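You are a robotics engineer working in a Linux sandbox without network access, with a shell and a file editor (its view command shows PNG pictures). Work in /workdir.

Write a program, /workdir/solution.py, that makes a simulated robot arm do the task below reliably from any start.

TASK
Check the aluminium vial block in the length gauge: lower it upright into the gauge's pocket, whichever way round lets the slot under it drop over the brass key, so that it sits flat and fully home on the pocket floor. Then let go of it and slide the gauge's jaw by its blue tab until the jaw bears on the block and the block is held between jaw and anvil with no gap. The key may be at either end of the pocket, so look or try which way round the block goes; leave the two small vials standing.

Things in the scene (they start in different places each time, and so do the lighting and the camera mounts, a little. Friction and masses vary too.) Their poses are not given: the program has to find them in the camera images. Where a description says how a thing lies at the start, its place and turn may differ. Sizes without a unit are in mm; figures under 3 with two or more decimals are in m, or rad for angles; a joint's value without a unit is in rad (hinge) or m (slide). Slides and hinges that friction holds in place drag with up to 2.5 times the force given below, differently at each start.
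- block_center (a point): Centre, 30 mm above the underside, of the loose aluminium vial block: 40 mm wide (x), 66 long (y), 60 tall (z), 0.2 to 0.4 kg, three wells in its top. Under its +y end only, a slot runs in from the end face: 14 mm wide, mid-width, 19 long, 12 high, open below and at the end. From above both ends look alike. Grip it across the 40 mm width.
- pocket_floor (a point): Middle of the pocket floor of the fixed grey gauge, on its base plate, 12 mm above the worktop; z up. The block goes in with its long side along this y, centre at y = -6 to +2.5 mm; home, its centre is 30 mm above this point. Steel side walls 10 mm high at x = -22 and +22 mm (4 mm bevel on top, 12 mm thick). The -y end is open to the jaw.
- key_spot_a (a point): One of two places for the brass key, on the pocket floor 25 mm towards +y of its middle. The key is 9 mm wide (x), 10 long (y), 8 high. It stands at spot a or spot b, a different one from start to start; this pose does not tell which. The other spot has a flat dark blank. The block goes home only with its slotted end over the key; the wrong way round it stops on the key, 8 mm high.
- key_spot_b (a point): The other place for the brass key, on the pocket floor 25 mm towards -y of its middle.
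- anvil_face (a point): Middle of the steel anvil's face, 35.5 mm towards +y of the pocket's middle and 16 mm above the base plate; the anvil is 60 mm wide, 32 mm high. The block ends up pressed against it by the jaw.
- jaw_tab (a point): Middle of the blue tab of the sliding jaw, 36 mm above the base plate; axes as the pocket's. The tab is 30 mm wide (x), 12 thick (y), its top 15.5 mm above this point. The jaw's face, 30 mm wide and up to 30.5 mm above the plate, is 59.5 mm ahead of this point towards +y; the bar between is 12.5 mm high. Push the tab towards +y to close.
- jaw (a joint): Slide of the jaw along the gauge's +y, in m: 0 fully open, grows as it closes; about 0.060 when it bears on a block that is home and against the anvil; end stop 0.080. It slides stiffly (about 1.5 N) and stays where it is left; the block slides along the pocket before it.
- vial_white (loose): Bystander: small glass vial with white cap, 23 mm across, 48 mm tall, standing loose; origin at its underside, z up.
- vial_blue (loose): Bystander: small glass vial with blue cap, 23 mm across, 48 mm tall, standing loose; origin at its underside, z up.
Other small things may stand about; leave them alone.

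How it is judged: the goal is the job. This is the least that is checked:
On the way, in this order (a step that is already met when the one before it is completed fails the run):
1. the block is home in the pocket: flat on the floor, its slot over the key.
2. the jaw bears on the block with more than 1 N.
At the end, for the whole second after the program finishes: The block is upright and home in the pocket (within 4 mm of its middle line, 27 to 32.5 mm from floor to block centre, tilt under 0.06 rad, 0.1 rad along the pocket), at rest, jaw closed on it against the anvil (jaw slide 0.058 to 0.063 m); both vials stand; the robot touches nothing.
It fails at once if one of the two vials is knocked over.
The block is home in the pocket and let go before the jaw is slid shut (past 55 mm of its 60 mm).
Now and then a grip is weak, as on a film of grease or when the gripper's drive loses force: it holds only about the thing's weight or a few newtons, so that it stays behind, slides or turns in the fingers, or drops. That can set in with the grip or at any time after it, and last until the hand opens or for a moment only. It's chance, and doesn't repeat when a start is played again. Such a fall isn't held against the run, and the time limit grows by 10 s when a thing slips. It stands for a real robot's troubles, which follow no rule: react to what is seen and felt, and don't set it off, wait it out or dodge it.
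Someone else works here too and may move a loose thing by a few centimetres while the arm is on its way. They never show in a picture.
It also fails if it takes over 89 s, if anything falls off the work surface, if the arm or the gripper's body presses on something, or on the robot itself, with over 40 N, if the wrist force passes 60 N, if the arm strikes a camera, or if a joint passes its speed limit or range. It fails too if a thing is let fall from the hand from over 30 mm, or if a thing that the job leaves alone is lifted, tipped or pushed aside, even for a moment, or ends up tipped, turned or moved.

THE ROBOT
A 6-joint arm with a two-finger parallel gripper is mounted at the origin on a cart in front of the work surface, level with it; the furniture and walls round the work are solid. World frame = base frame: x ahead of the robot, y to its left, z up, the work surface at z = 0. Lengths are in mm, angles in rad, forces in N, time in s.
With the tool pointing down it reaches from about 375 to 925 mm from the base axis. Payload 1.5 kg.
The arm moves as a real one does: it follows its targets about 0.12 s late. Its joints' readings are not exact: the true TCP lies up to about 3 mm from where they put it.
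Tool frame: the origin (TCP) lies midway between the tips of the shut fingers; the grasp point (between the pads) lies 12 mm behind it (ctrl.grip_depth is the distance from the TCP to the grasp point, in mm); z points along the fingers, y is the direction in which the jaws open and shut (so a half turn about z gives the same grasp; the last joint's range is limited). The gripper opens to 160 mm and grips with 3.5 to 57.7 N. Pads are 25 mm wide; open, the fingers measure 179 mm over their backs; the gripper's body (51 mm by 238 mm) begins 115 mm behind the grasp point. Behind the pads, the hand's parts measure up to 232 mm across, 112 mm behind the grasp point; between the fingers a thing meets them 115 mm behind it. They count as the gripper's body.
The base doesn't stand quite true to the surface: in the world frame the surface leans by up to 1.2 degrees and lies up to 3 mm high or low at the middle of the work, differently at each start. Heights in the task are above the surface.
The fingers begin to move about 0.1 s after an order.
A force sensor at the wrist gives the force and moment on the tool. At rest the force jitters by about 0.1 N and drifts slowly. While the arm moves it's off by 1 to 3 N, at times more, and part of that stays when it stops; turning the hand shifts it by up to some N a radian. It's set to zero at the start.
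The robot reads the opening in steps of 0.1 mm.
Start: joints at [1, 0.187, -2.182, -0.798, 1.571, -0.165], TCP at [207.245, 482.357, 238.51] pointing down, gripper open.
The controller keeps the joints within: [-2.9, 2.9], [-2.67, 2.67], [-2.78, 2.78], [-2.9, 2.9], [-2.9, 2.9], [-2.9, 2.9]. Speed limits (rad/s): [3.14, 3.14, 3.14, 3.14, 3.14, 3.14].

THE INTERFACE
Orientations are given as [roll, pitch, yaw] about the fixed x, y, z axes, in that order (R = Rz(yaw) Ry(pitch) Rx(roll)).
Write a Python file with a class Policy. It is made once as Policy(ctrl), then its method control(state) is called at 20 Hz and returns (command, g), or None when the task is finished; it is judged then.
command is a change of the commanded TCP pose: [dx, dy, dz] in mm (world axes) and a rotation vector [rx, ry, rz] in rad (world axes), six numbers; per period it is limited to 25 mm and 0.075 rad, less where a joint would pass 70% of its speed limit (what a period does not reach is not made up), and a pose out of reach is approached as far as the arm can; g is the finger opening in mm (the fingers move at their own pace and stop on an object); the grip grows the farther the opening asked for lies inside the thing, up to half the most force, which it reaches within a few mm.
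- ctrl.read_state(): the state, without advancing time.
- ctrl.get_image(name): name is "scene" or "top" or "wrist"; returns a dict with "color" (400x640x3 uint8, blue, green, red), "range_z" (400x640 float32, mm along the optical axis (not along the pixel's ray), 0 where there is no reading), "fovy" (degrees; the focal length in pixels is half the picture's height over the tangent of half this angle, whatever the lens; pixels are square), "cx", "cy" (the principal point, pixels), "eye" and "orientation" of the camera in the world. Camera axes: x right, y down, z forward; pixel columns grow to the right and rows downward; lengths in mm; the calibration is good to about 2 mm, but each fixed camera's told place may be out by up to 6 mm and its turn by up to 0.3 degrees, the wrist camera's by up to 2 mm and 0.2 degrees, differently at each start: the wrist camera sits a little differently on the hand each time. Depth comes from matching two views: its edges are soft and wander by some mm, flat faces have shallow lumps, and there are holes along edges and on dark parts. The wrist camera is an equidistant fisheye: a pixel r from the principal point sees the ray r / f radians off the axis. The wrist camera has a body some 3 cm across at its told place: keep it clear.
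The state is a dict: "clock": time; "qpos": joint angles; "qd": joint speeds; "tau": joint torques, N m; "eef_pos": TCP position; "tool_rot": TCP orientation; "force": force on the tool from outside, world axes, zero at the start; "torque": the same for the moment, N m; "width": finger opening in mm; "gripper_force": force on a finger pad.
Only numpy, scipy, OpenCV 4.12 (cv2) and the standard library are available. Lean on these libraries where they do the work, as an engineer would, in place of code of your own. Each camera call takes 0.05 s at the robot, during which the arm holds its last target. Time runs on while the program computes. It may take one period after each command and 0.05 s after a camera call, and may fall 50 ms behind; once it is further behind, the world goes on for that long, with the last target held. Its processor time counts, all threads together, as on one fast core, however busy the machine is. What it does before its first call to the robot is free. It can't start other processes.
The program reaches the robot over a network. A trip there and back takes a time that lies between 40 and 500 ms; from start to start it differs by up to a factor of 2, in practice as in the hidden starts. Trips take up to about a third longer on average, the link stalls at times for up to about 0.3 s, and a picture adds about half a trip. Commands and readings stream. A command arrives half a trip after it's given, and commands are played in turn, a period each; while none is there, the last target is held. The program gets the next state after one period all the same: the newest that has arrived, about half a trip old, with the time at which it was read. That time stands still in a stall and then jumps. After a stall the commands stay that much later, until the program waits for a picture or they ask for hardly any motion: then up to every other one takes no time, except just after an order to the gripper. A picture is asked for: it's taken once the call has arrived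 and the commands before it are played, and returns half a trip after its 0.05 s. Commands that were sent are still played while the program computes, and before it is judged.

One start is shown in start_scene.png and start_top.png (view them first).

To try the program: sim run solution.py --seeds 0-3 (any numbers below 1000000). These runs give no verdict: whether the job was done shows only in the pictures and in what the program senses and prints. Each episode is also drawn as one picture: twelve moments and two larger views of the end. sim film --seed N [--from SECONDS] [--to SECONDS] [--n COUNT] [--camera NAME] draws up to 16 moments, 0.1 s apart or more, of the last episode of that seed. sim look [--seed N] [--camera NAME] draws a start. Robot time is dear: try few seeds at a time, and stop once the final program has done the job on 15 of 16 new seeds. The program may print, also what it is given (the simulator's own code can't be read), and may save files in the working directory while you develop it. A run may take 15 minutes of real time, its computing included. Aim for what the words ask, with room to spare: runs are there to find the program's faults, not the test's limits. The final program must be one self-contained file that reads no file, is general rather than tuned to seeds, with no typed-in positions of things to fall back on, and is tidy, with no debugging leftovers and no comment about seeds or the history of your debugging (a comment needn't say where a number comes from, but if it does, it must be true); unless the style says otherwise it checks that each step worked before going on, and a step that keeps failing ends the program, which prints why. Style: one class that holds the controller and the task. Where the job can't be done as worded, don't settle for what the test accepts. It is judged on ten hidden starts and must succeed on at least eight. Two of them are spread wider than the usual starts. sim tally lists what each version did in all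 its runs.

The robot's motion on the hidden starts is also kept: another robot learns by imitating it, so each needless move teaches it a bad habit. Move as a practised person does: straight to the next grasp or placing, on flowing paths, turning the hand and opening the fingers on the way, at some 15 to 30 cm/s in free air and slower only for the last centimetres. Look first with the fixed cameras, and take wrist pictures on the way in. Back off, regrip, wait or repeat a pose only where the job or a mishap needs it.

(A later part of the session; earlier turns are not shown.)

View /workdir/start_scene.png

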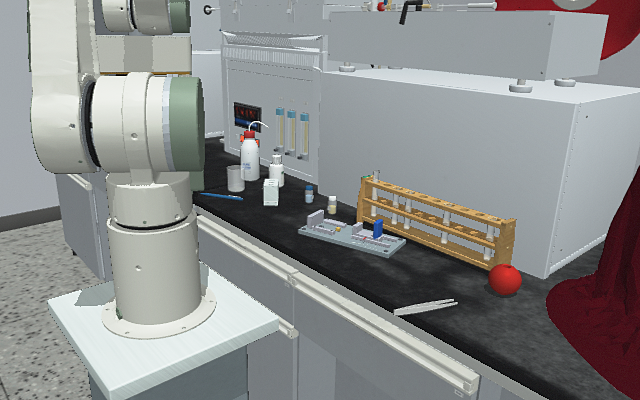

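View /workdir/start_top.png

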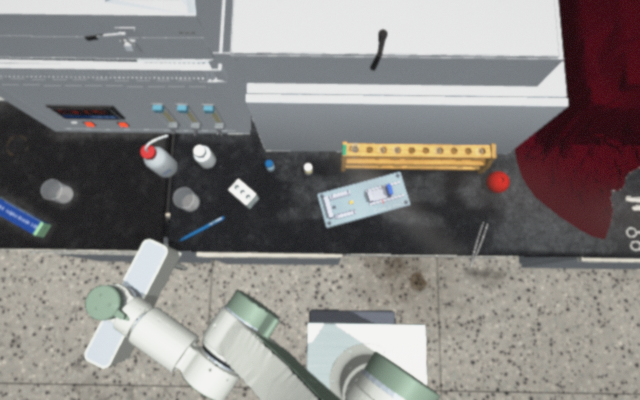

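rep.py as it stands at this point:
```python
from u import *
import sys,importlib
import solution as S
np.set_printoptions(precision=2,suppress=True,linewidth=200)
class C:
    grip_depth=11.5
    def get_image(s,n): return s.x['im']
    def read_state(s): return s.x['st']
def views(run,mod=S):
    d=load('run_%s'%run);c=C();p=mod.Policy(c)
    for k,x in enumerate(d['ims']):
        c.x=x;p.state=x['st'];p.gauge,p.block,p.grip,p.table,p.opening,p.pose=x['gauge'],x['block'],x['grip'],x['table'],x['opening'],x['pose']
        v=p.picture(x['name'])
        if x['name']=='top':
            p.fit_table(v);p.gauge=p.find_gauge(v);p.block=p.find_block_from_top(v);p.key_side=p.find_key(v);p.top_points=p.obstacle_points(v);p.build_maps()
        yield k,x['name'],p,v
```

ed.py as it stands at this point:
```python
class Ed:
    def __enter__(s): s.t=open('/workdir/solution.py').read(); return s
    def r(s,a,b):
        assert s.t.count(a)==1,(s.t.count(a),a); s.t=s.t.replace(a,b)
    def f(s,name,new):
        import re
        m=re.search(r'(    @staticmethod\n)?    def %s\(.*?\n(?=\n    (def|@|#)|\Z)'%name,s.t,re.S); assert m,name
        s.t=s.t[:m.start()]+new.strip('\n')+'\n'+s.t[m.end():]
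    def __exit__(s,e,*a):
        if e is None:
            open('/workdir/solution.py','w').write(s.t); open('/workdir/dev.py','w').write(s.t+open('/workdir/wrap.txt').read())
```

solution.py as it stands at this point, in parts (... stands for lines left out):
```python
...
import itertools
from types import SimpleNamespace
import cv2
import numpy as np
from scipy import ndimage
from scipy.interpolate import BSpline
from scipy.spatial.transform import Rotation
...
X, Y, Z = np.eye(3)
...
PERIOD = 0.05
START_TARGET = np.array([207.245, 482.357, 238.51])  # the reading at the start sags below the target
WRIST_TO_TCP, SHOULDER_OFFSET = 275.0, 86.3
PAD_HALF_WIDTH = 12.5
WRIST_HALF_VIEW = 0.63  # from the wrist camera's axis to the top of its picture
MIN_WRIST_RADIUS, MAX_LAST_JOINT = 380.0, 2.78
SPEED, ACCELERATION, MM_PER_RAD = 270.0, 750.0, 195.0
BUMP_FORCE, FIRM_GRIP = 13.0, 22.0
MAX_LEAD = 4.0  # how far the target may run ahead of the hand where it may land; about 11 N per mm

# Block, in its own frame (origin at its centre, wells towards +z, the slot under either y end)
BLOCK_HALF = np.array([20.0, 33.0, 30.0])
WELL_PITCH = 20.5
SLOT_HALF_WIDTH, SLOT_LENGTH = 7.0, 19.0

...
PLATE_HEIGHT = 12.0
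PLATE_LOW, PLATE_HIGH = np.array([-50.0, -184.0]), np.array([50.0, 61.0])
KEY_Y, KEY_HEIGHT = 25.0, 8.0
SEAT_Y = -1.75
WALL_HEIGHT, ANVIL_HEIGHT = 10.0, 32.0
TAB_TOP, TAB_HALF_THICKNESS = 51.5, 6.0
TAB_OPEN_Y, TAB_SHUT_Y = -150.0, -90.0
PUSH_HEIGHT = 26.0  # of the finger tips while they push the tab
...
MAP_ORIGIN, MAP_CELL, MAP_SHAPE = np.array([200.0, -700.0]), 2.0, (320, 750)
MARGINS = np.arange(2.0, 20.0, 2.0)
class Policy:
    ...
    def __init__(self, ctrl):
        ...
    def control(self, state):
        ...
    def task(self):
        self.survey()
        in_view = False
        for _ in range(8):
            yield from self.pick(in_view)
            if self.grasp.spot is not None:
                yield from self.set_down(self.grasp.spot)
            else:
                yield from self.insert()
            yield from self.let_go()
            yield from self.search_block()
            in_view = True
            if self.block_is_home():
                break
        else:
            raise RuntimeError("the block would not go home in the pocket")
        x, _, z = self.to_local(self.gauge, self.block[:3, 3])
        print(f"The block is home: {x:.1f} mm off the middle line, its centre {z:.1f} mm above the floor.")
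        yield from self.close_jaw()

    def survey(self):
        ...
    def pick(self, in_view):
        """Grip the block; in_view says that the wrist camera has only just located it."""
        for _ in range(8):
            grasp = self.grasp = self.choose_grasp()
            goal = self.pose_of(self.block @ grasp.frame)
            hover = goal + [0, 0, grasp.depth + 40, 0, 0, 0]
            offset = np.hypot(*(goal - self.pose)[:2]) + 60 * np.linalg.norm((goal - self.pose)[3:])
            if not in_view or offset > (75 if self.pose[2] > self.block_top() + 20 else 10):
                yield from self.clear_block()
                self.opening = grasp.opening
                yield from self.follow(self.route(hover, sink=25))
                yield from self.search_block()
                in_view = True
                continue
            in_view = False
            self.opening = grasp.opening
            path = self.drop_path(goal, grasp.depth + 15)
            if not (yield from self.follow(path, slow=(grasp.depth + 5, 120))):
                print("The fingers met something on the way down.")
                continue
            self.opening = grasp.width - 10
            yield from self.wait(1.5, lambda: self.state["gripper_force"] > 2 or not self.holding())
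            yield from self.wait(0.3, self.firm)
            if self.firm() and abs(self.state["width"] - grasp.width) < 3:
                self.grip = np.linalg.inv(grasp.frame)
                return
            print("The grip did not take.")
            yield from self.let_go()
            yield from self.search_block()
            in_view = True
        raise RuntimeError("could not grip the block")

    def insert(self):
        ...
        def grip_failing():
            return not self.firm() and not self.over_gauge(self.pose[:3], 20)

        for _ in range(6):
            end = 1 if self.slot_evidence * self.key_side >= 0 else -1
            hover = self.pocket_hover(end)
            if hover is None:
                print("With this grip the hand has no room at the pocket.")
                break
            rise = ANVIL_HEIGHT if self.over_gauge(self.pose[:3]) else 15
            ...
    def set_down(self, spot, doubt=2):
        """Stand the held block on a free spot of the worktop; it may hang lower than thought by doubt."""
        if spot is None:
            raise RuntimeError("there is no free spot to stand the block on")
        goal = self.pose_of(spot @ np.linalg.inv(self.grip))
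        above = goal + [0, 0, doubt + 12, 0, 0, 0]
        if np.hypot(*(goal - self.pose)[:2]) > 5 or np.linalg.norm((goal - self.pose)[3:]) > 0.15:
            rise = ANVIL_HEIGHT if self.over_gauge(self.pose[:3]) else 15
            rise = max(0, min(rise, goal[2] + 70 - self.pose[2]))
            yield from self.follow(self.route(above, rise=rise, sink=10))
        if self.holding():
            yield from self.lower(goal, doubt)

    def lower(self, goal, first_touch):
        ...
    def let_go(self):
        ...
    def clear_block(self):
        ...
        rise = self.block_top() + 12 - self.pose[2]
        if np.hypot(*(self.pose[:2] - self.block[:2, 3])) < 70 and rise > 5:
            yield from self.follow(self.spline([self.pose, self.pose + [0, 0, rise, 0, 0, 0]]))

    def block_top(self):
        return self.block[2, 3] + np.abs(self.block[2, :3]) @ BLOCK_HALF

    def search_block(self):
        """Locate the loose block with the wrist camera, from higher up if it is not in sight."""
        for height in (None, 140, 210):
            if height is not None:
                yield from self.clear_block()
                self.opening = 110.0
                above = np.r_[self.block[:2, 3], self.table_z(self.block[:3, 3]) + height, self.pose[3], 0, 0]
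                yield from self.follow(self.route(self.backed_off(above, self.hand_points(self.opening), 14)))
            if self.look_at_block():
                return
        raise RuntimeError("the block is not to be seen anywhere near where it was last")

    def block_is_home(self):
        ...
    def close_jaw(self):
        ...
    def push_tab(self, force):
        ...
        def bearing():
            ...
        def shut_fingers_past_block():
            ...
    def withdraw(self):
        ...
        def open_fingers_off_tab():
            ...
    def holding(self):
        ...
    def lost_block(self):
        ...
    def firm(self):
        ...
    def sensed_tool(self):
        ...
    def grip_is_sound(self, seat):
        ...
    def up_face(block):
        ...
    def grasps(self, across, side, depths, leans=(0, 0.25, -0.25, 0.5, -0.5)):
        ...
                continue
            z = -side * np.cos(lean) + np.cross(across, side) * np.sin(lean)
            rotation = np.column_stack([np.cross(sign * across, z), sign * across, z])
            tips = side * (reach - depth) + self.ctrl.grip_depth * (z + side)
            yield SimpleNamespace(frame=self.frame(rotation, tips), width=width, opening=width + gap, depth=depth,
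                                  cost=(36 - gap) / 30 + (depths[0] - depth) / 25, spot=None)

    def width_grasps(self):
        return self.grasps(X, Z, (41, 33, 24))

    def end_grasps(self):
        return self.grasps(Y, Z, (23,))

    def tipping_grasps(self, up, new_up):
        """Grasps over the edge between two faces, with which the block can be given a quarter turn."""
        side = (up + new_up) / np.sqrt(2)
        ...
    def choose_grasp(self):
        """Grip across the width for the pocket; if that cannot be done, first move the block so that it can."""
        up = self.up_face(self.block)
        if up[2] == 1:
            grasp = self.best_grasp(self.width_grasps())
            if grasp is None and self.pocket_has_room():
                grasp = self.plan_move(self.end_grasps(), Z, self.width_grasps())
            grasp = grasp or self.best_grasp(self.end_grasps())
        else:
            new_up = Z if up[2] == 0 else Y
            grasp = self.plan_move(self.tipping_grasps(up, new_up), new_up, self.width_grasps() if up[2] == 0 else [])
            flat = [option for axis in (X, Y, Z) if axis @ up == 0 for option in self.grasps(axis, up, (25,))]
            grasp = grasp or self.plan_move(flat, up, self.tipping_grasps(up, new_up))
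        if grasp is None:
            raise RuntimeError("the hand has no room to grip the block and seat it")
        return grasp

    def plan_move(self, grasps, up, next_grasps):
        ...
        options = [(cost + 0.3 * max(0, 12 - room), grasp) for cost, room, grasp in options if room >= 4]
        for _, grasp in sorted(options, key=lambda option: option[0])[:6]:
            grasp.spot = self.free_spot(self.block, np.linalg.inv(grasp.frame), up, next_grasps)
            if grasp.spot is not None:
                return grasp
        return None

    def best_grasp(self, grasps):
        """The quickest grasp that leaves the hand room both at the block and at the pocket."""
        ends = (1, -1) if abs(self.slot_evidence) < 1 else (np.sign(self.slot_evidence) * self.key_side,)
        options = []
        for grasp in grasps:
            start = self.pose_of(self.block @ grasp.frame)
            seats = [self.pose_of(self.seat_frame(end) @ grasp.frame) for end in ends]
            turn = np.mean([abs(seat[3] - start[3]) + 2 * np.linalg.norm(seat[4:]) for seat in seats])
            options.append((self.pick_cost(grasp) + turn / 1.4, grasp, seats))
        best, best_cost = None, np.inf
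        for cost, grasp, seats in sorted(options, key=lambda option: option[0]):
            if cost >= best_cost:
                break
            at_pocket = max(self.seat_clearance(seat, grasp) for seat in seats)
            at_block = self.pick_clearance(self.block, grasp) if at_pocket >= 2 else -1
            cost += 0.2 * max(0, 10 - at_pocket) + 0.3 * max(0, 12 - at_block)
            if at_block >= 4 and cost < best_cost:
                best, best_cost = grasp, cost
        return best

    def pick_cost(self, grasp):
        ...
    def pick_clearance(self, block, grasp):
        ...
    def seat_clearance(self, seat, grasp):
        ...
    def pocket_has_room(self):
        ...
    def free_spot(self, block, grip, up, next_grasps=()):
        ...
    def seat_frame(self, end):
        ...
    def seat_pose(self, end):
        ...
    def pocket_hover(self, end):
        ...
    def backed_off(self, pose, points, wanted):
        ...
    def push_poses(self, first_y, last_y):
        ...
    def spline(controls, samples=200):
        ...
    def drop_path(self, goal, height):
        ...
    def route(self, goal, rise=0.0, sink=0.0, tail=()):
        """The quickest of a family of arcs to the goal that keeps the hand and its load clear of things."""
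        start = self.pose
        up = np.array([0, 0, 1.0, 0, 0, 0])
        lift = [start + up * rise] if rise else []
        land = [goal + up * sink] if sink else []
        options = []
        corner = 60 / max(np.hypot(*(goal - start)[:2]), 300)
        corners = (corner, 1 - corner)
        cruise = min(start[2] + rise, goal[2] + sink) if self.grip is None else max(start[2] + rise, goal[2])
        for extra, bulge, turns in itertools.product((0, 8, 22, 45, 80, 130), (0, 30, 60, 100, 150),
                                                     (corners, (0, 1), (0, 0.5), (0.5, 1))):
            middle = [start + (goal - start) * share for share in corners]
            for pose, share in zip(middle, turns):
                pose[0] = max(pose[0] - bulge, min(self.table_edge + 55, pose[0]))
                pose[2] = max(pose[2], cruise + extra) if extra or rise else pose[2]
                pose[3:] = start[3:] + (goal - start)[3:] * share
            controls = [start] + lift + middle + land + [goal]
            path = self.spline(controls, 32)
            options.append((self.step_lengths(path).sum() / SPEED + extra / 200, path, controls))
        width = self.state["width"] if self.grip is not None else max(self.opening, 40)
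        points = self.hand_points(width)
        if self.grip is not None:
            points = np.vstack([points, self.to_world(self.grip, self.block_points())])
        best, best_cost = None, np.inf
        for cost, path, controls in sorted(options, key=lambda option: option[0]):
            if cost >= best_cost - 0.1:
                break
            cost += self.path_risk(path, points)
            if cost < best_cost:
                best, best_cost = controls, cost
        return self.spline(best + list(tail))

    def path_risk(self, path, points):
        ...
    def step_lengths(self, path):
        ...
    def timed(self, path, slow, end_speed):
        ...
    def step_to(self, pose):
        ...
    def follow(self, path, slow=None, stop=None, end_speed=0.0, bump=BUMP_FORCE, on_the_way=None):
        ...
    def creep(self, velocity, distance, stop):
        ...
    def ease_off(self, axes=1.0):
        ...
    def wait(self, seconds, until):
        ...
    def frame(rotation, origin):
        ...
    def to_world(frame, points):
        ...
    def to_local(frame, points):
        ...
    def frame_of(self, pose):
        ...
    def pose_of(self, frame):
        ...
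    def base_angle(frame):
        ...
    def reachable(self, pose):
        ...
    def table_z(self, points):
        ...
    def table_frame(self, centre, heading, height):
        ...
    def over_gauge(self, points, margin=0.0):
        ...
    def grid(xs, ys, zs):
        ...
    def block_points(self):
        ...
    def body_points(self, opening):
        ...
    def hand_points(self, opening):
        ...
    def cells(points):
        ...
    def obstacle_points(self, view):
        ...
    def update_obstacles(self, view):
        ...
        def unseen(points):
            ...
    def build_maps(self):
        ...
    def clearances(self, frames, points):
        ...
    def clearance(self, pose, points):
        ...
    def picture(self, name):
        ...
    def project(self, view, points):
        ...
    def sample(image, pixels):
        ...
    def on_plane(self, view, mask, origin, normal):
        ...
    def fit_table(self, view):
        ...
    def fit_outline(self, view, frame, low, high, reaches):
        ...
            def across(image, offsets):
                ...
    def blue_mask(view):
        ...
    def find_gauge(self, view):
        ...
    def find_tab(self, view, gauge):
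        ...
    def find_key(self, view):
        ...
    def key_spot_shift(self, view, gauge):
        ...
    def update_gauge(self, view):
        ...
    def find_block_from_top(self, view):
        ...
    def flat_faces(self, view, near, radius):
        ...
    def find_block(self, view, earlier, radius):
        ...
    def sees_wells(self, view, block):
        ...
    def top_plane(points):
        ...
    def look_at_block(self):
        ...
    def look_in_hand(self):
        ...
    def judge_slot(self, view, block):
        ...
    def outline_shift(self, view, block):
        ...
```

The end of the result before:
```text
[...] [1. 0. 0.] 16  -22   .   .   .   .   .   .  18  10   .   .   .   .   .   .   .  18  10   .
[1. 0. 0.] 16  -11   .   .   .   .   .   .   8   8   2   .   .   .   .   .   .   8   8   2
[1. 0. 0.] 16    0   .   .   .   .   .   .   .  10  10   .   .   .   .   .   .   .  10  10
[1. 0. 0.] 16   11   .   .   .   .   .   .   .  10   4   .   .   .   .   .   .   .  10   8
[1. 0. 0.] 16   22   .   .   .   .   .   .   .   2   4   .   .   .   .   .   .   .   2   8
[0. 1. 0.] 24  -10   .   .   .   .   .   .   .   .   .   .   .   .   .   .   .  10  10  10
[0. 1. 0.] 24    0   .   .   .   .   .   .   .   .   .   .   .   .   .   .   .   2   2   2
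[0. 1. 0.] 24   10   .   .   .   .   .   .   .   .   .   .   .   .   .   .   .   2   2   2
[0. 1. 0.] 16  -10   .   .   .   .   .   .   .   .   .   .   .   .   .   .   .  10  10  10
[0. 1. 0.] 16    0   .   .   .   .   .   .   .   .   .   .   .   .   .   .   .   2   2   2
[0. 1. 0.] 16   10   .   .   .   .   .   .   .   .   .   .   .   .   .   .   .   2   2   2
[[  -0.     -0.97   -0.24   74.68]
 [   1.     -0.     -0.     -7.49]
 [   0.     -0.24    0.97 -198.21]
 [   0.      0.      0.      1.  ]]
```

```bash
cd /workdir; ls -d /tmp/bash_jobs*; ls /tmp/bash_jobs*/ | wc -l; grep -rl "seed 1[01][0-9]" /tmp/bash_jobs* | head; sim tally solution.py | head -30; sim film --help
```

```text
/tmp/bash_jobs.1000
1
versions 1-8: 38 runs
version 9, devd.py: 1 runs, on seeds 16; peak wrist force 56 N, highest fall 8 mm, largest shift of a thing to be left alone 0 mm
version 10, devd.py: 1 runs, on seeds 14; peak wrist force 27 N, highest fall 12 mm, largest shift of a thing to be left alone 35 mm
version 11, devd.py: 1 runs, on seeds 15; peak wrist force 20 N, highest fall 7 mm, largest shift of a thing to be left alone 0 mm
version 12, devd.py: 1 runs, on seeds 16; peak wrist force 27 N, highest fall 1 mm, largest shift of a thing to be left alone 0 mm
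version 13, dev.py: 5 runs, on seeds 17-21; peak wrist force 24 N, highest fall 0 mm, largest shift of a thing to be left alone 0 mm
version 14, deve.py: 1 runs, on seeds 24; peak wrist force 18 N, highest fall 0 mm, largest shift of a thing to be left alone 0 mm
version 15, dev.py: 2 runs, on seeds 9,23; peak wrist force 24 N, highest fall 0 mm, largest shift of a thing to be left alone 0 mm
version 16, solution.py: 16 runs, on seeds 100-115; peak wrist force 34 N, highest fall 0 mm, largest shift of a thing to be left alone 4 mm
version 17, dev.py: 2 runs, on seeds 110,113; peak wrist force 33 N, highest fall 0 mm, largest shift of a thing to be left alone 0 mm
version 18, dev.py: 2 runs, on seeds 110,113; peak wrist force 28 N, highest fall 0 mm, largest shift of a thing to be left alone 0 mm
version 19, solution.py as it stands: 16 runs, on seeds 200-215; peak wrist force 34 N, highest fall 0 mm, largest shift of a thing to be left alone 0 mm
version 20, dev.py: 2 runs, on seeds 205,214; peak wrist force 4 N, highest fall 0 mm, largest shift of a thing to be left alone 0 mm
usage: sim film [-h] [--seed SEED] [--from START] [--to STOP] [--n N]
                [--camera CAMERA]

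options:
  -h, --help       show this help message and exit
  --seed SEED
  --from START
  --to STOP
  --n N
  --camera CAMERA
```

```bash
cd /workdir; sim film --seed 100 --n 2 --camera top; ls -t pics | head -2; python -c "
import cv2,glob,os
f=max(glob.glob('pics/*'),key=os.path.getmtime);print(f,cv2.imread(f).shape,cv2.imread('pics/film_54_100.png').shape)"
```

```text
picture: /workdir/pics/part_0_100.png
part_0_100.png
film_88_214.png
pics/part_0_100.png (450, 1200, 3) (1125, 1200, 3)
```

```bash
cd /workdir; for s in $(seq 101 115); do sim film --seed $s --n 2 --camera top >/dev/null; done; python -c "
import cv2,glob,numpy as np
T=[]
for s in range(100,116):
    I=cv2.imread(sorted(glob.glob('pics/part_*_%d.png'%s))[-1]);a,b=I[:,:600],I[:,600:]
    d=cv2.absdiff(a,b).max(2); o=(b*0.5).astype(np.uint8); o[d>40]=(0,0,255); cv2.putText(o,str(s),(5,60),0,1,(0,255,0),2); T.append(o)
for j in range(2): cv2.imwrite('m%d.png'%(j+1),np.vstack([np.hstack(T[8*j+i:8*j+i+2]) for i in range(0,8,2)]))
"
```

View /workdir/m1.png

View /workdir/m2.png

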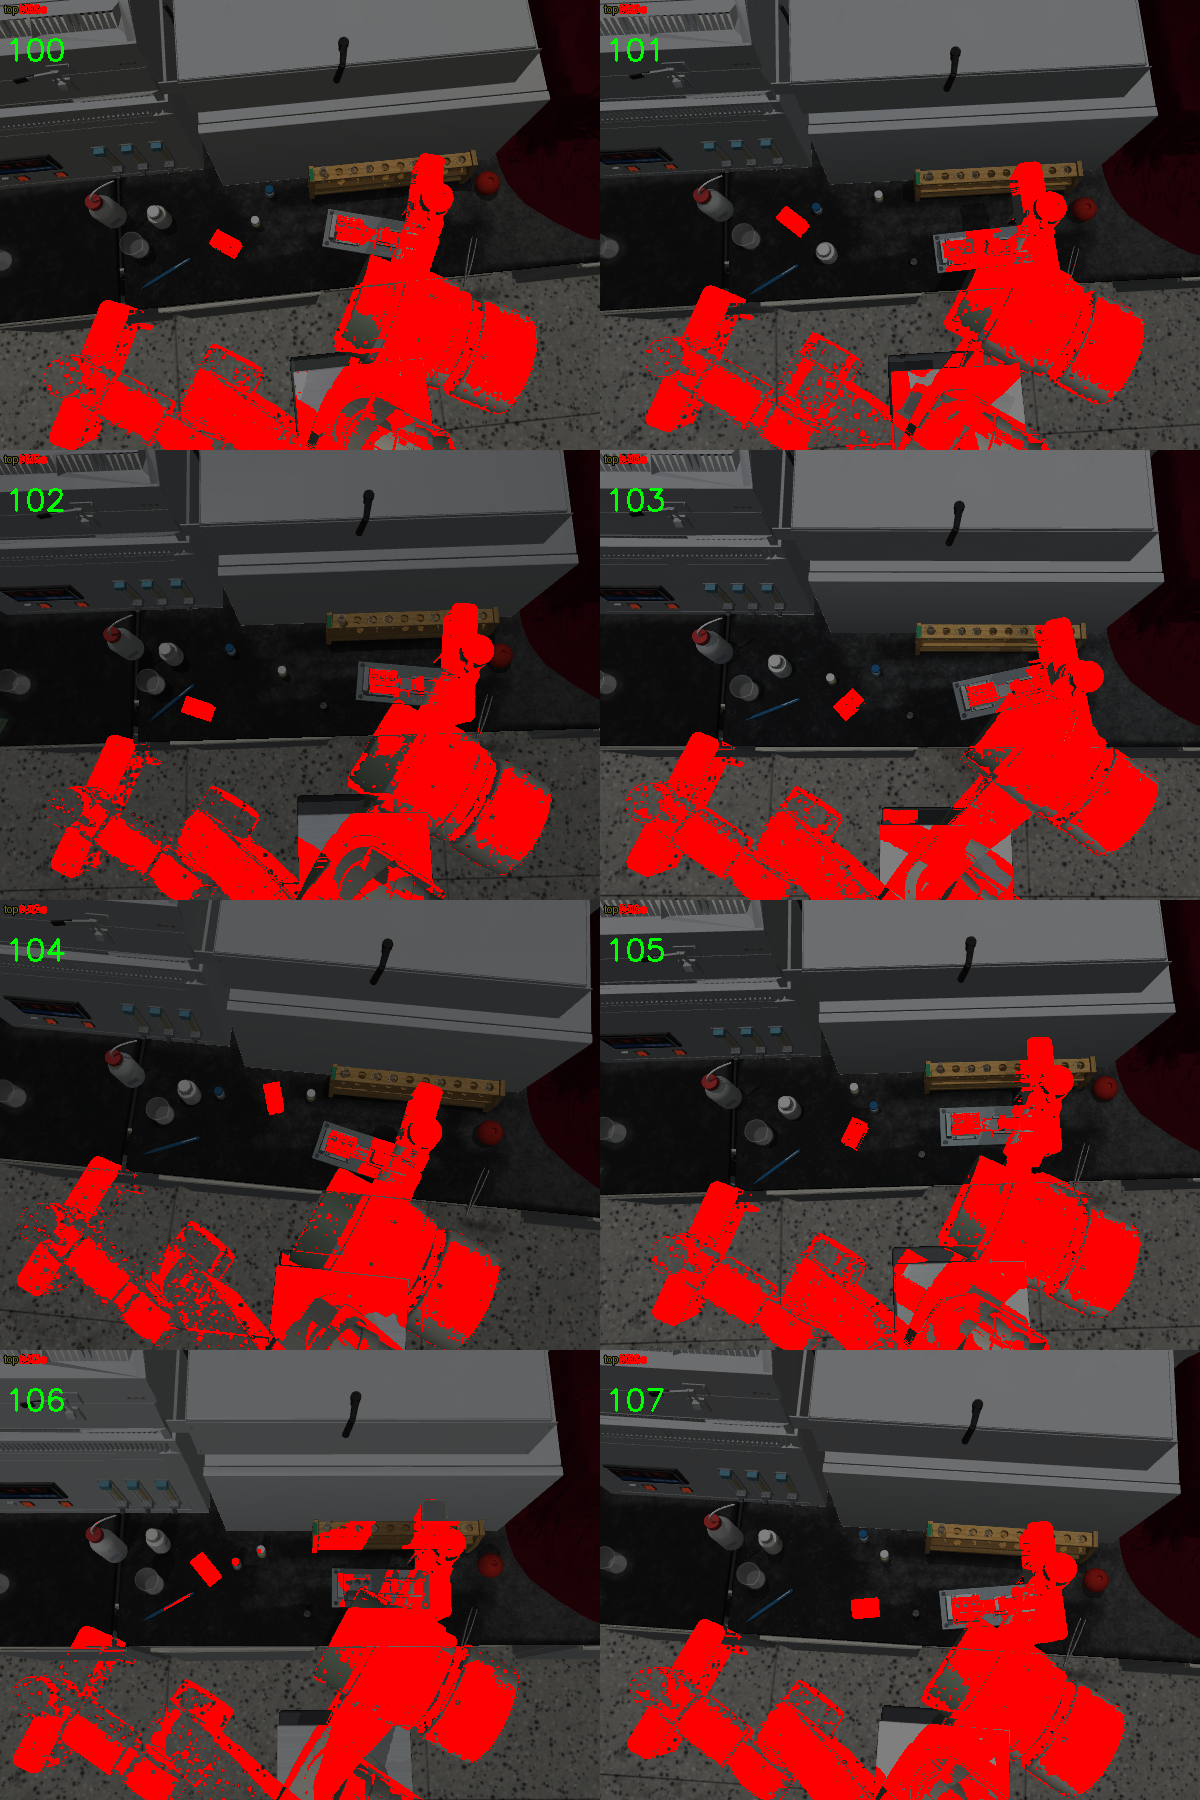

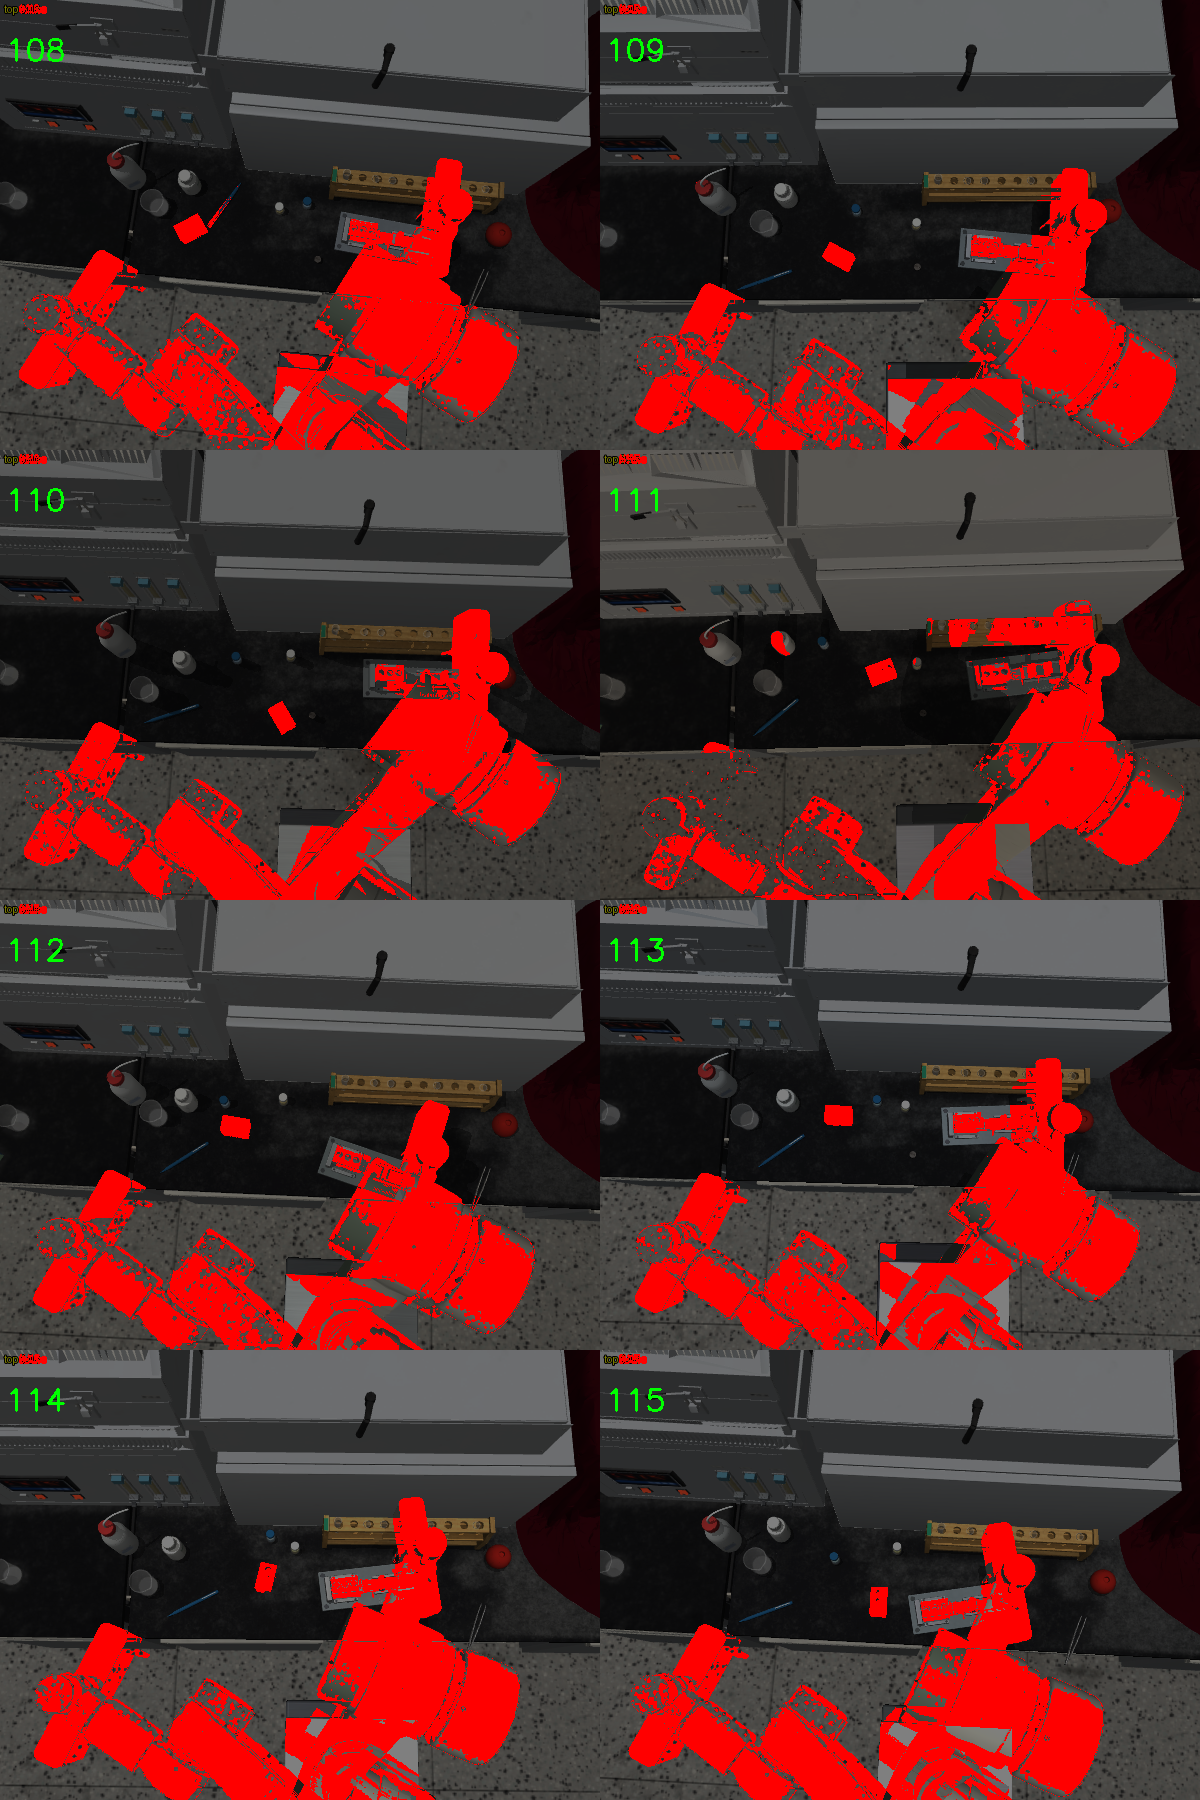

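```bash
cd /workdir; sim film --seed 108 --from 0 --to 7.5 --n 16 --camera top; sim film --seed 108 --from 2.5 --to 7 --n 16 --camera wrist; ls -t pics | head -2
```

```text
picture: /workdir/pics/part_16_108.png
picture: /workdir/pics/part_17_108.png
part_17_108.png
part_16_108.png
```

View /workdir/pics/part_16_108.png

View /workdir/pics/part_17_108.png

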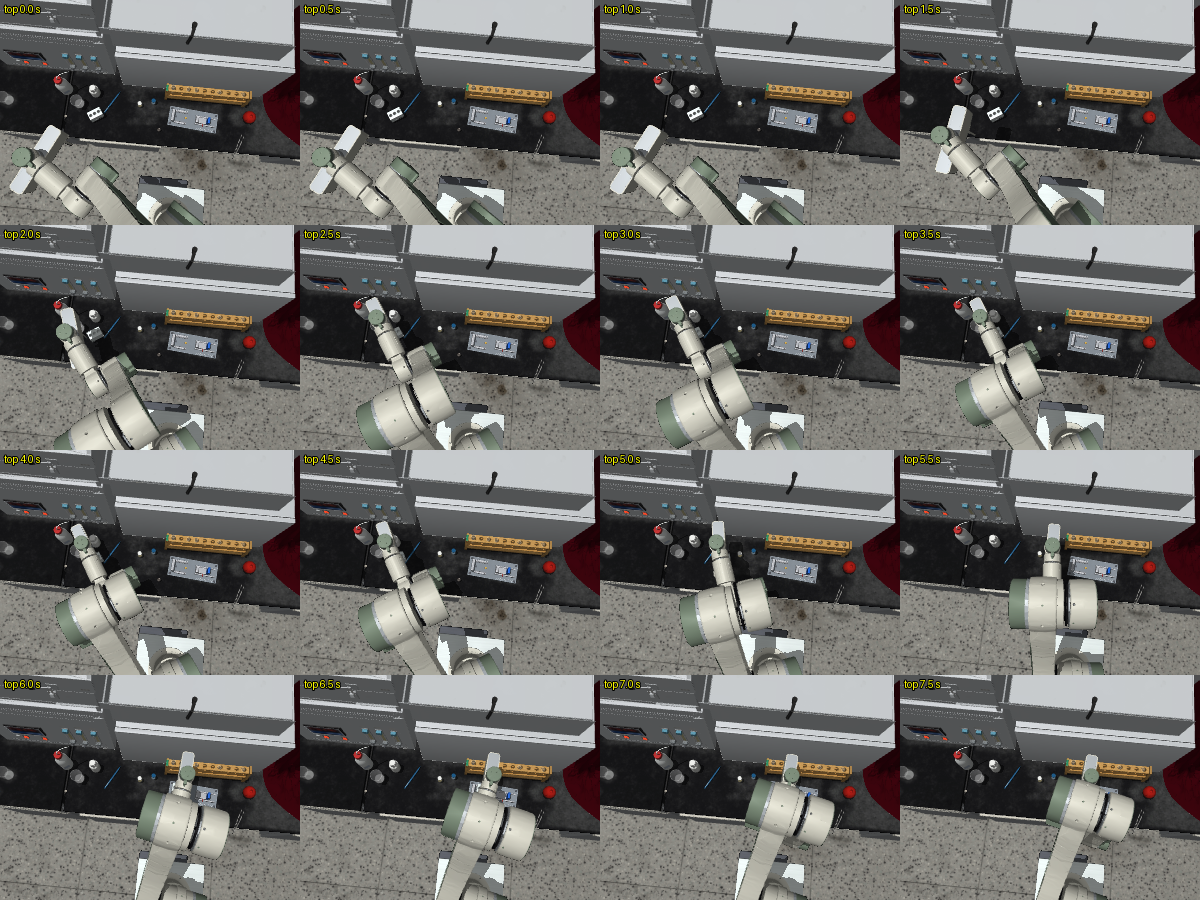

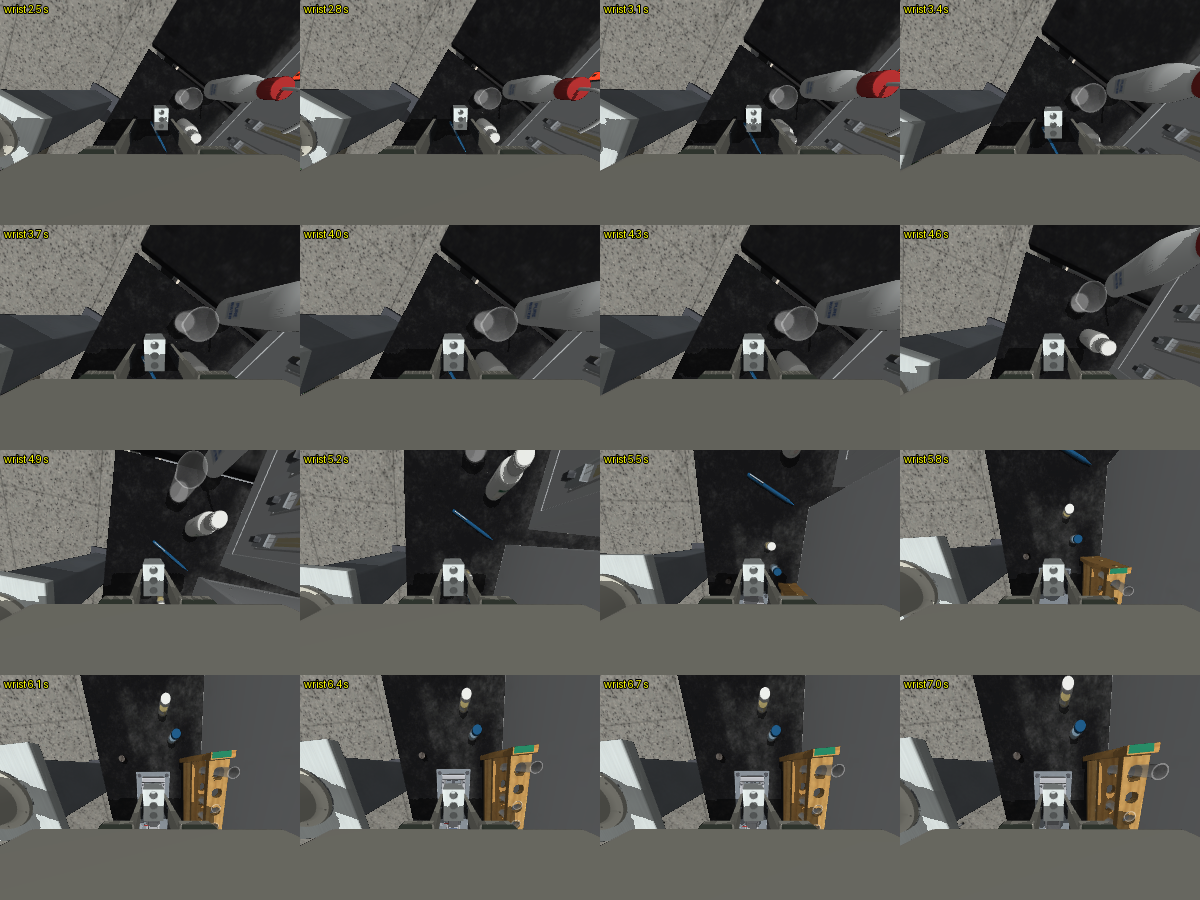

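```bash
cd /workdir; sim film --seed 108 --from 0 --to 1.9 --n 2 --camera top; sim film --seed 108 --from 1.9 --to 6 --n 2 --camera top;  sim film --seed 108 --from 3.8 --to 4.3 --n 2 --camera wrist; sim film --seed 108 --from 4.3 --to 4.8 --n 6 --camera scene; python -c "
import cv2,numpy as np
T=[]
for k in (18,19):
    I=cv2.imread('pics/part_%d_108.png'%k);a,b=I[170:260,150:270],I[170:260,750:870]
    T.append(cv2.resize(np.hstack([a,b,cv2.absdiff(a,b)]),None,fx=10/3,fy=10/3,interpolation=2))
T.append(cv2.imread('pics/part_20_108.png'));T.append(cv2.imread('pics/part_21_108.png'))
cv2.imwrite('m.png',np.vstack(T))"
```

View /workdir/m.png

```text
picture: /workdir/pics/part_18_108.png
picture: /workdir/pics/part_19_108.png
picture: /workdir/pics/part_20_108.png
picture: /workdir/pics/part_21_108.png
```

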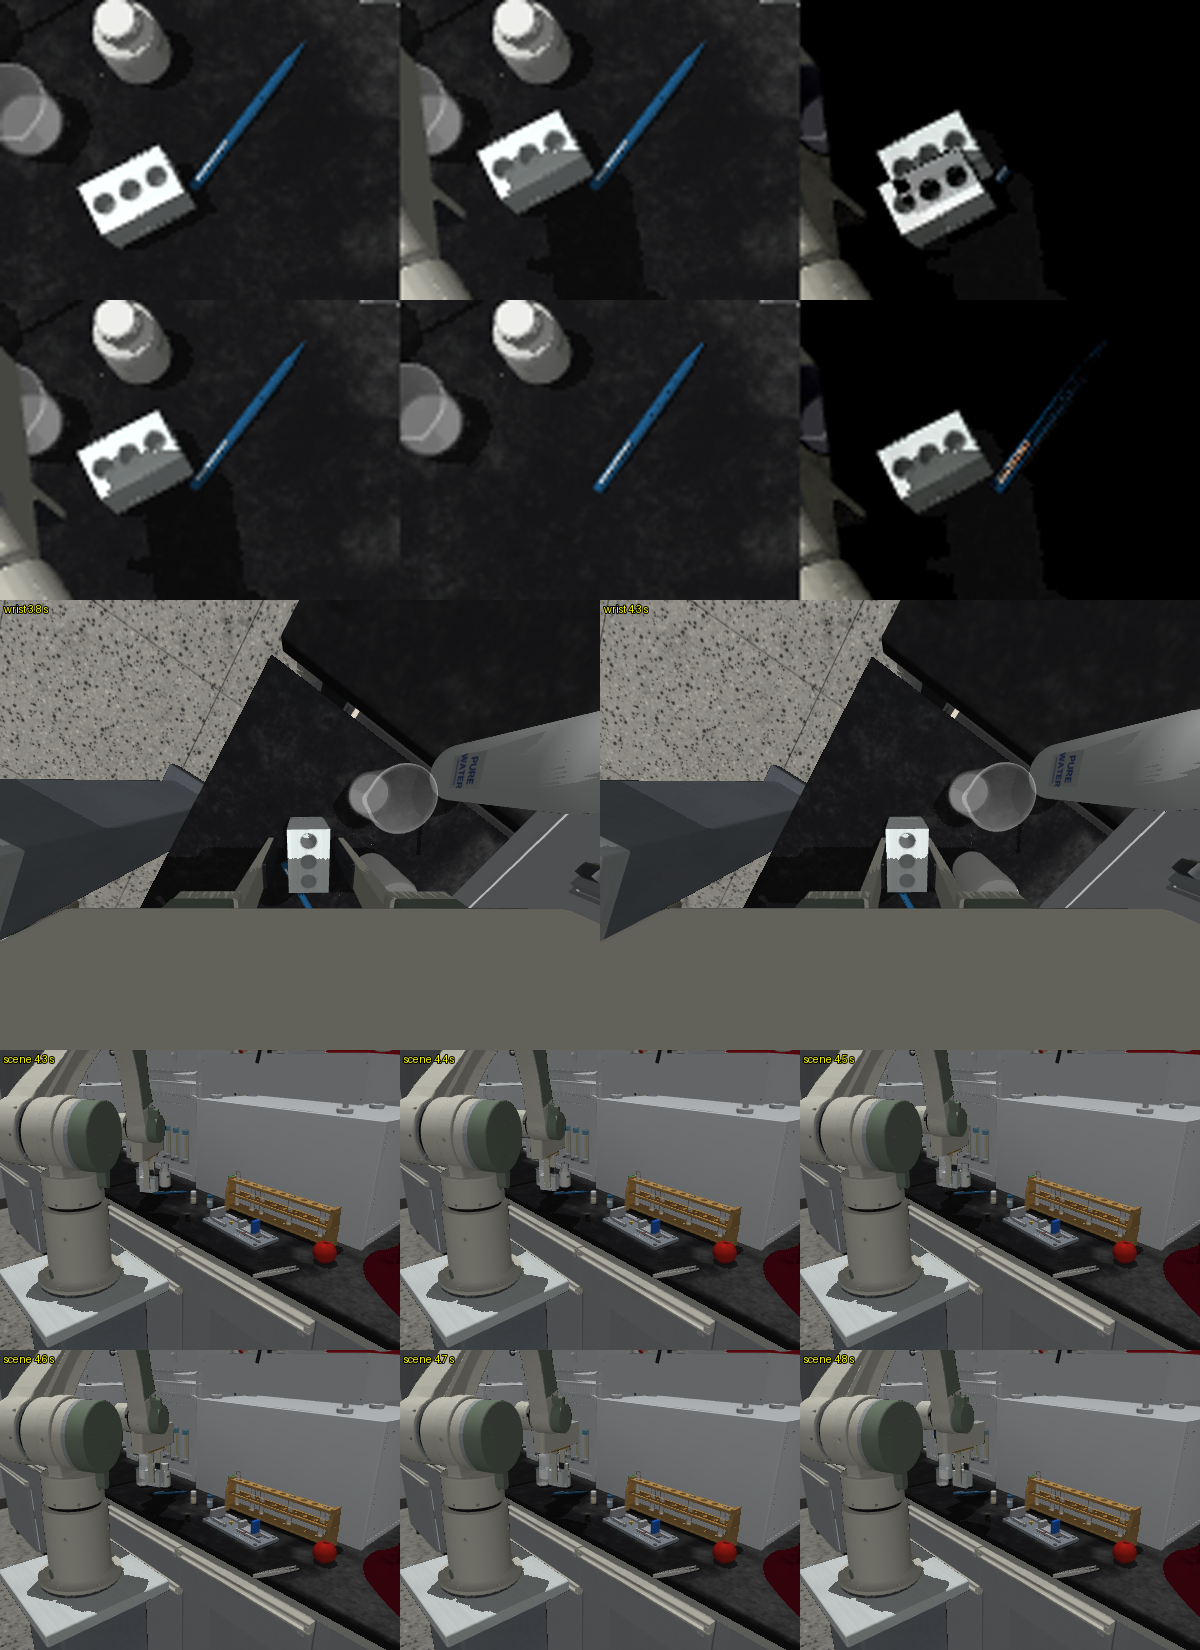

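```bash
cd /workdir; cat > e.py <<'E'
from ed import Ed
with Ed() as e:
    e.r('''        for _ in range(8):
            grasp = self.grasp = self.choose_grasp()
''','''        looked_closer = False
        for _ in range(8):
            grasp = self.grasp = self.choose_grasp()
            if grasp is None:
                if looked_closer:
                    raise RuntimeError("the hand has no room to grip the block and seat it")
                print("No grasp seems to have room; taking a closer look.")
                yield from self.search_block(from_here=False)
                in_view = looked_closer = True
                continue
''')
    e.r('def search_block(self):','def search_block(self, from_here=True):')
    e.r('for height in (None, 140, 210):','for height in (None, 140, 210) if from_here else (140, 210):')
    e.f('grasps','''
    def grasps(self, across, side, depths, leans=LEANS, shifts=(0,)):
        """Grasps that close along one of the block's axes and come from the given side.

        Each has the frame of the TCP in the block and a cost for being cramped, shallow or off centre.
        """
        width, reach, along = 2 * np.abs(across) @ BLOCK_HALF, np.abs(side) @ BLOCK_HALF, np.cross(across, side)
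        for sign, lean, depth, shift in itertools.product((1, -1), leans, depths, shifts):
            if (lean and depth > 40 and side[2] == 1) or (shift and depth > 25):
                continue  # a finger's corner would reach the pocket's wall or the anvil
            z = -side * np.cos(lean) + along * np.sin(lean)
            rotation = np.column_stack([np.cross(sign * across, z), sign * across, z])
            tips = side * (reach - depth) + along * shift + self.ctrl.grip_depth * (z + side)
            for gap in (36, 24, 14):
                yield SimpleNamespace(frame=self.frame(rotation, tips), width=width, opening=width + gap, depth=depth,
                                      cost=(36 - gap) / 30 + (depths[0] - depth + abs(shift)) / 25, spot=None)
''')
    e.f('width_grasps','''
    def width_grasps(self, off_centre=False, leans=LEANS):
        return list(self.grasps(X, Z, (41, 33, 24), leans, (0, 10, -10, 20, -20) if off_centre else (0,)))
''')
    e.f('end_grasps','''
    def end_grasps(self, off_centre=False, leans=LEANS):
        return list(self.grasps(Y, Z, (23,), leans, (0, 10, -10) if off_centre else (0,)))
''')
    e.r('''            grasp = self.best_grasp(self.width_grasps())
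            if grasp is None and self.pocket_has_room():
                grasp = self.plan_move(self.end_grasps(), Z, self.width_grasps())
            grasp = grasp or self.best_grasp(self.end_grasps())
        else:
            new_up = Z if up[2] == 0 else Y
            grasp = self.plan_move(self.tipping_grasps(up, new_up), new_up, self.width_grasps() if up[2] == 0 else [])
            flat = [option for axis in (X, Y, Z) if axis @ up == 0 for option in self.grasps(axis, up, (25,))]
            grasp = grasp or self.plan_move(flat, up, self.tipping_grasps(up, new_up))
        if grasp is None:
            raise RuntimeError("the hand has no room to grip the block and seat it")
        return grasp
''','''            seating = self.width_grasps if self.pocket_has_room() else self.end_grasps
            return (self.best_grasp(seating(), 8) or self.best_grasp(seating(off_centre=True), 4)
                    or self.plan_move(self.end_grasps(True, LEANS + STEEP_LEANS)
                                      + self.width_grasps(True, LEANS + STEEP_LEANS), Z, seating())
                    or self.best_grasp(self.end_grasps(off_centre=True), 2))
        new_up = Z if up[2] == 0 else Y
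        flat = [option for axis in (X, Y, Z) if axis @ up == 0 for option in self.grasps(axis, up, (25,))]
        return (self.plan_move(self.tipping_grasps(up, new_up), new_up, self.width_grasps() if up[2] == 0 else [])
                or self.plan_move(flat, up, self.tipping_grasps(up, new_up)))
''')
    e.r('"""Grip across the width for the pocket; if that cannot be done, first move the block so that it can."""',
        '"""A grasp for the pocket; failing that, one to move the block to where it can be had; else None."""')
    e.r('''    def best_grasp(self, grasps):
        """The quickest grasp that leaves the hand room both at the block and at the pocket."""''','''    def best_grasp(self, grasps, least_room):
        """The quickest grasp that leaves the hand room at the pocket, and at least that much at the block."""''')
    e.r('if at_block >= 4 and','if at_block >= least_room and')
    e.r('''MAX_LEAD = 4.0''','''LEANS, STEEP_LEANS = (0, 0.25, -0.25, 0.5, -0.5), (0.75, -0.75)  # of a grasp; the steep ones cannot seat the block
LIFT = 18.0  # a load goes straight up at first, clear of low things beside it
MAX_LEAD = 4.0''')
    e.t=e.t.replace('self.over_gauge(self.pose[:3]) else 15','self.over_gauge(self.pose[:3]) else LIFT')
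    e.r('''        lift = [start + up * rise] if rise else []
''','''        lift = [start + up * rise * share for share in ((1,) if self.grip is None else (0.7, 1))] if rise else []
''')
E
python e.py; python - <<'E'
t=open('/workdir/wrap.txt').read()
t=t.replace("g=Base.choose_grasp(s); s.P('grasp',","g=Base.choose_grasp(s); g and s.P('grasp',g.frame[:3,3],")
open('/workdir/wrap.txt','w').write(t)
E
cat solution.py wrap.txt > dev.py; awk 'length>120' solution.py
python - <<'E'
import sys; sys.path.insert(0,'/workdir')
from rep import *
import glob,os,time
fs=sorted(glob.glob('/workdir/data/run_*.pkl'),key=os.path.getmtime)[-26:]
for f in fs:
    r=f.split('_')[-1][:-4]; d=load('run_'+r); print(r,'qd',np.abs([l[0]['qd'] for l in d['log']]).max(0)/3.14,end=' ')
    for k,n,p,v in views(r):
        if k==3 and n=='wrist':
            p.tab_y=-140;p.picture=lambda n,v=v:v;p.look_at_block();t=time.process_time();g=p.choose_grasp()
            print(g and (g.frame[:3,3],g.opening,p.pose_of(p.block@g.frame)[4:],g.spot is not None,p.pick_clearance(p.block,g)),'%.2f'%(time.process_time()-t),end=''); break
    print()
E
```

```text
50897 qd [0.19 0.4  0.14 0.43 0.02 0.28] (array([  0.,   0., -11.]), np.float64(76.0), array([-0.01, -0.01]), False, np.float64(18.0)) 0.07
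35591 qd [0.2  0.33 0.15 0.33 0.11 0.34] (array([  0.,   0., -11.]), np.float64(76.0), array([-0.01,  0.01]), False, np.float64(18.0)) 0.02
29505 qd [0.21 0.27 0.14 0.21 0.12 0.43] (array([ 0.  ,  2.85, -2.64]), np.float64(76.0), array([0.01, 0.27]), False, np.float64(18.0)) 0.04
43369 qd [0.21 0.31 0.14 0.29 0.12 0.35] (array([  0.,   0., -11.]), np.float64(76.0), array([-0.01,  0.01]), False, np.float64(18.0)) 0.06
38497 qd [0.17 0.23 0.27 0.36 0.16 0.33] (array([0.  , 4.49, 7.41]), np.float64(76.0), array([ 0.02, -0.5 ]), False, np.float64(12.0)) 0.19
3725 qd [0.21 0.33 0.23 0.33 0.14 0.47] (array([  0.,   0., -11.]), np.float64(76.0), array([0.01, 0.02]), False, np.float64(18.0)) 0.02
51531 qd [0.18 0.22 0.12 0.28 0.05 0.6 ] (array([  0.,   0., -11.]), np.float64(76.0), array([0.  , 0.01]), False, np.float64(18.0)) 0.05
5090 qd [0.18 0.14 0.12 0.15 0.01 0.44] (array([  0.,   0., -11.]), np.float64(76.0), array([ 0.02, -0.01]), False, np.float64(18.0)) 0.02
61274 qd [0.17 0.29 0.21 0.22 0.14 0.44] (array([  0.,   0., -11.]), np.float64(76.0), array([-0.01, -0.01]), False, np.float64(18.0)) 0.02
50322 qd [0.36 0.44 0.39 0.7  0.43 0.6 ] (array([  0.,   0., -11.]), np.float64(76.0), array([0.  , 0.01]), False, np.float64(18.0)) 0.07
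46904 qd [0.39 0.31 0.25 0.24 0.32 0.56] (array([  0.,   0., -11.]), np.float64(76.0), array([ 0.02, -0.01]), False, np.float64(18.0)) 0.02
45690 qd [0.26 0.31 0.27 0.48 0.42 0.3 ] (array([  0.,   0., -11.]), np.float64(76.0), array([-0.01, -0.01]), False, np.float64(18.0)) 0.02
64343 qd [0.19 0.25 0.15 0.21 0.1  0.29] (array([  0.,   0., -11.]), np.float64(76.0), array([-0.01,  0.01]), False, np.float64(18.0)) 0.02
39197 qd [0.2  0.26 0.22 0.25 0.07 0.46] (array([  0.,   0., -11.]), np.float64(76.0), array([-0.01,  0.01]), False, np.float64(14.0)) 0.02
17705 qd [0.2  0.26 0.19 0.24 0.09 0.29] (array([  0.,   0., -11.]), np.float64(76.0), array([-0.01,  0.01]), False, np.float64(14.0)) 0.01
49866 qd [0.19 0.22 0.19 0.29 0.17 0.2 ] (array([ 0.  , -2.85, -2.64]), np.float64(76.0), array([-0.01,  0.26]), False, np.float64(18.0)) 0.02
28072 qd [0.18 0.25 0.17 0.24 0.08 0.55] (array([  0.,   0., -11.]), np.float64(76.0), array([-0.02, -0.01]), False, np.float64(18.0)) 0.05
28129 qd [0.14 0.24 0.12 0.21 0.08 0.54] (array([  0.,   0., -11.]), np.float64(76.0), array([0.01, 0.02]), False, np.float64(18.0)) 0.02
49954 qd [0.15 0.23 0.25 0.38 0.15 0.36] (array([0.  , 4.49, 7.41]), np.float64(76.0), array([ 0.02, -0.5 ]), False, np.float64(14.0)) 0.17
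25744 qd [0.19 0.29 0.22 0.28 0.17 0.54] (array([10.,  0.,  7.]), np.float64(102.0), array([ 0.  , -0.01]), True, np.float64(12.0)) 0.64
63131 qd [0.2  0.29 0.23 0.34 0.1  0.52] (array([0., 0., 7.]), np.float64(102.0), array([-0.02, -0.  ]), False, np.float64(18.0)) 0.11
11547 qd [0.18 0.23 0.14 0.21 0.2  0.36] (array([ 0.  , -5.51, -1.59]), np.float64(76.0), array([ 0.01, -0.49]), False, np.float64(12.0)) 0.04
35756 qd [0.2  0.23 0.16 0.19 0.1  0.52] (array([0., 0., 7.]), np.float64(102.0), array([-0.02, -0.  ]), False, np.float64(18.0)) 0.11
28932 qd [0.16 0.18 0.19 0.36 0.15 0.32] (array([ 0.  , -5.51, -1.59]), np.float64(76.0), array([ 0.01, -0.49]), False, np.float64(12.0)) 0.04
32366 qd [0.13 0.14 0.18 0.1  0.02 0.16] (array([  0.  , -22.85,   6.36]), np.float64(76.0), array([0.  , 0.25]), False, np.float64(10.0)) 0.14
53513 qd [0.13 0.15 0.14 0.39 0.19 0.33] (array([ 0.  , 14.49,  7.41]), np.float64(76.0), array([-0.02, -0.49]), False, np.float64(12.0)) 0.32
```

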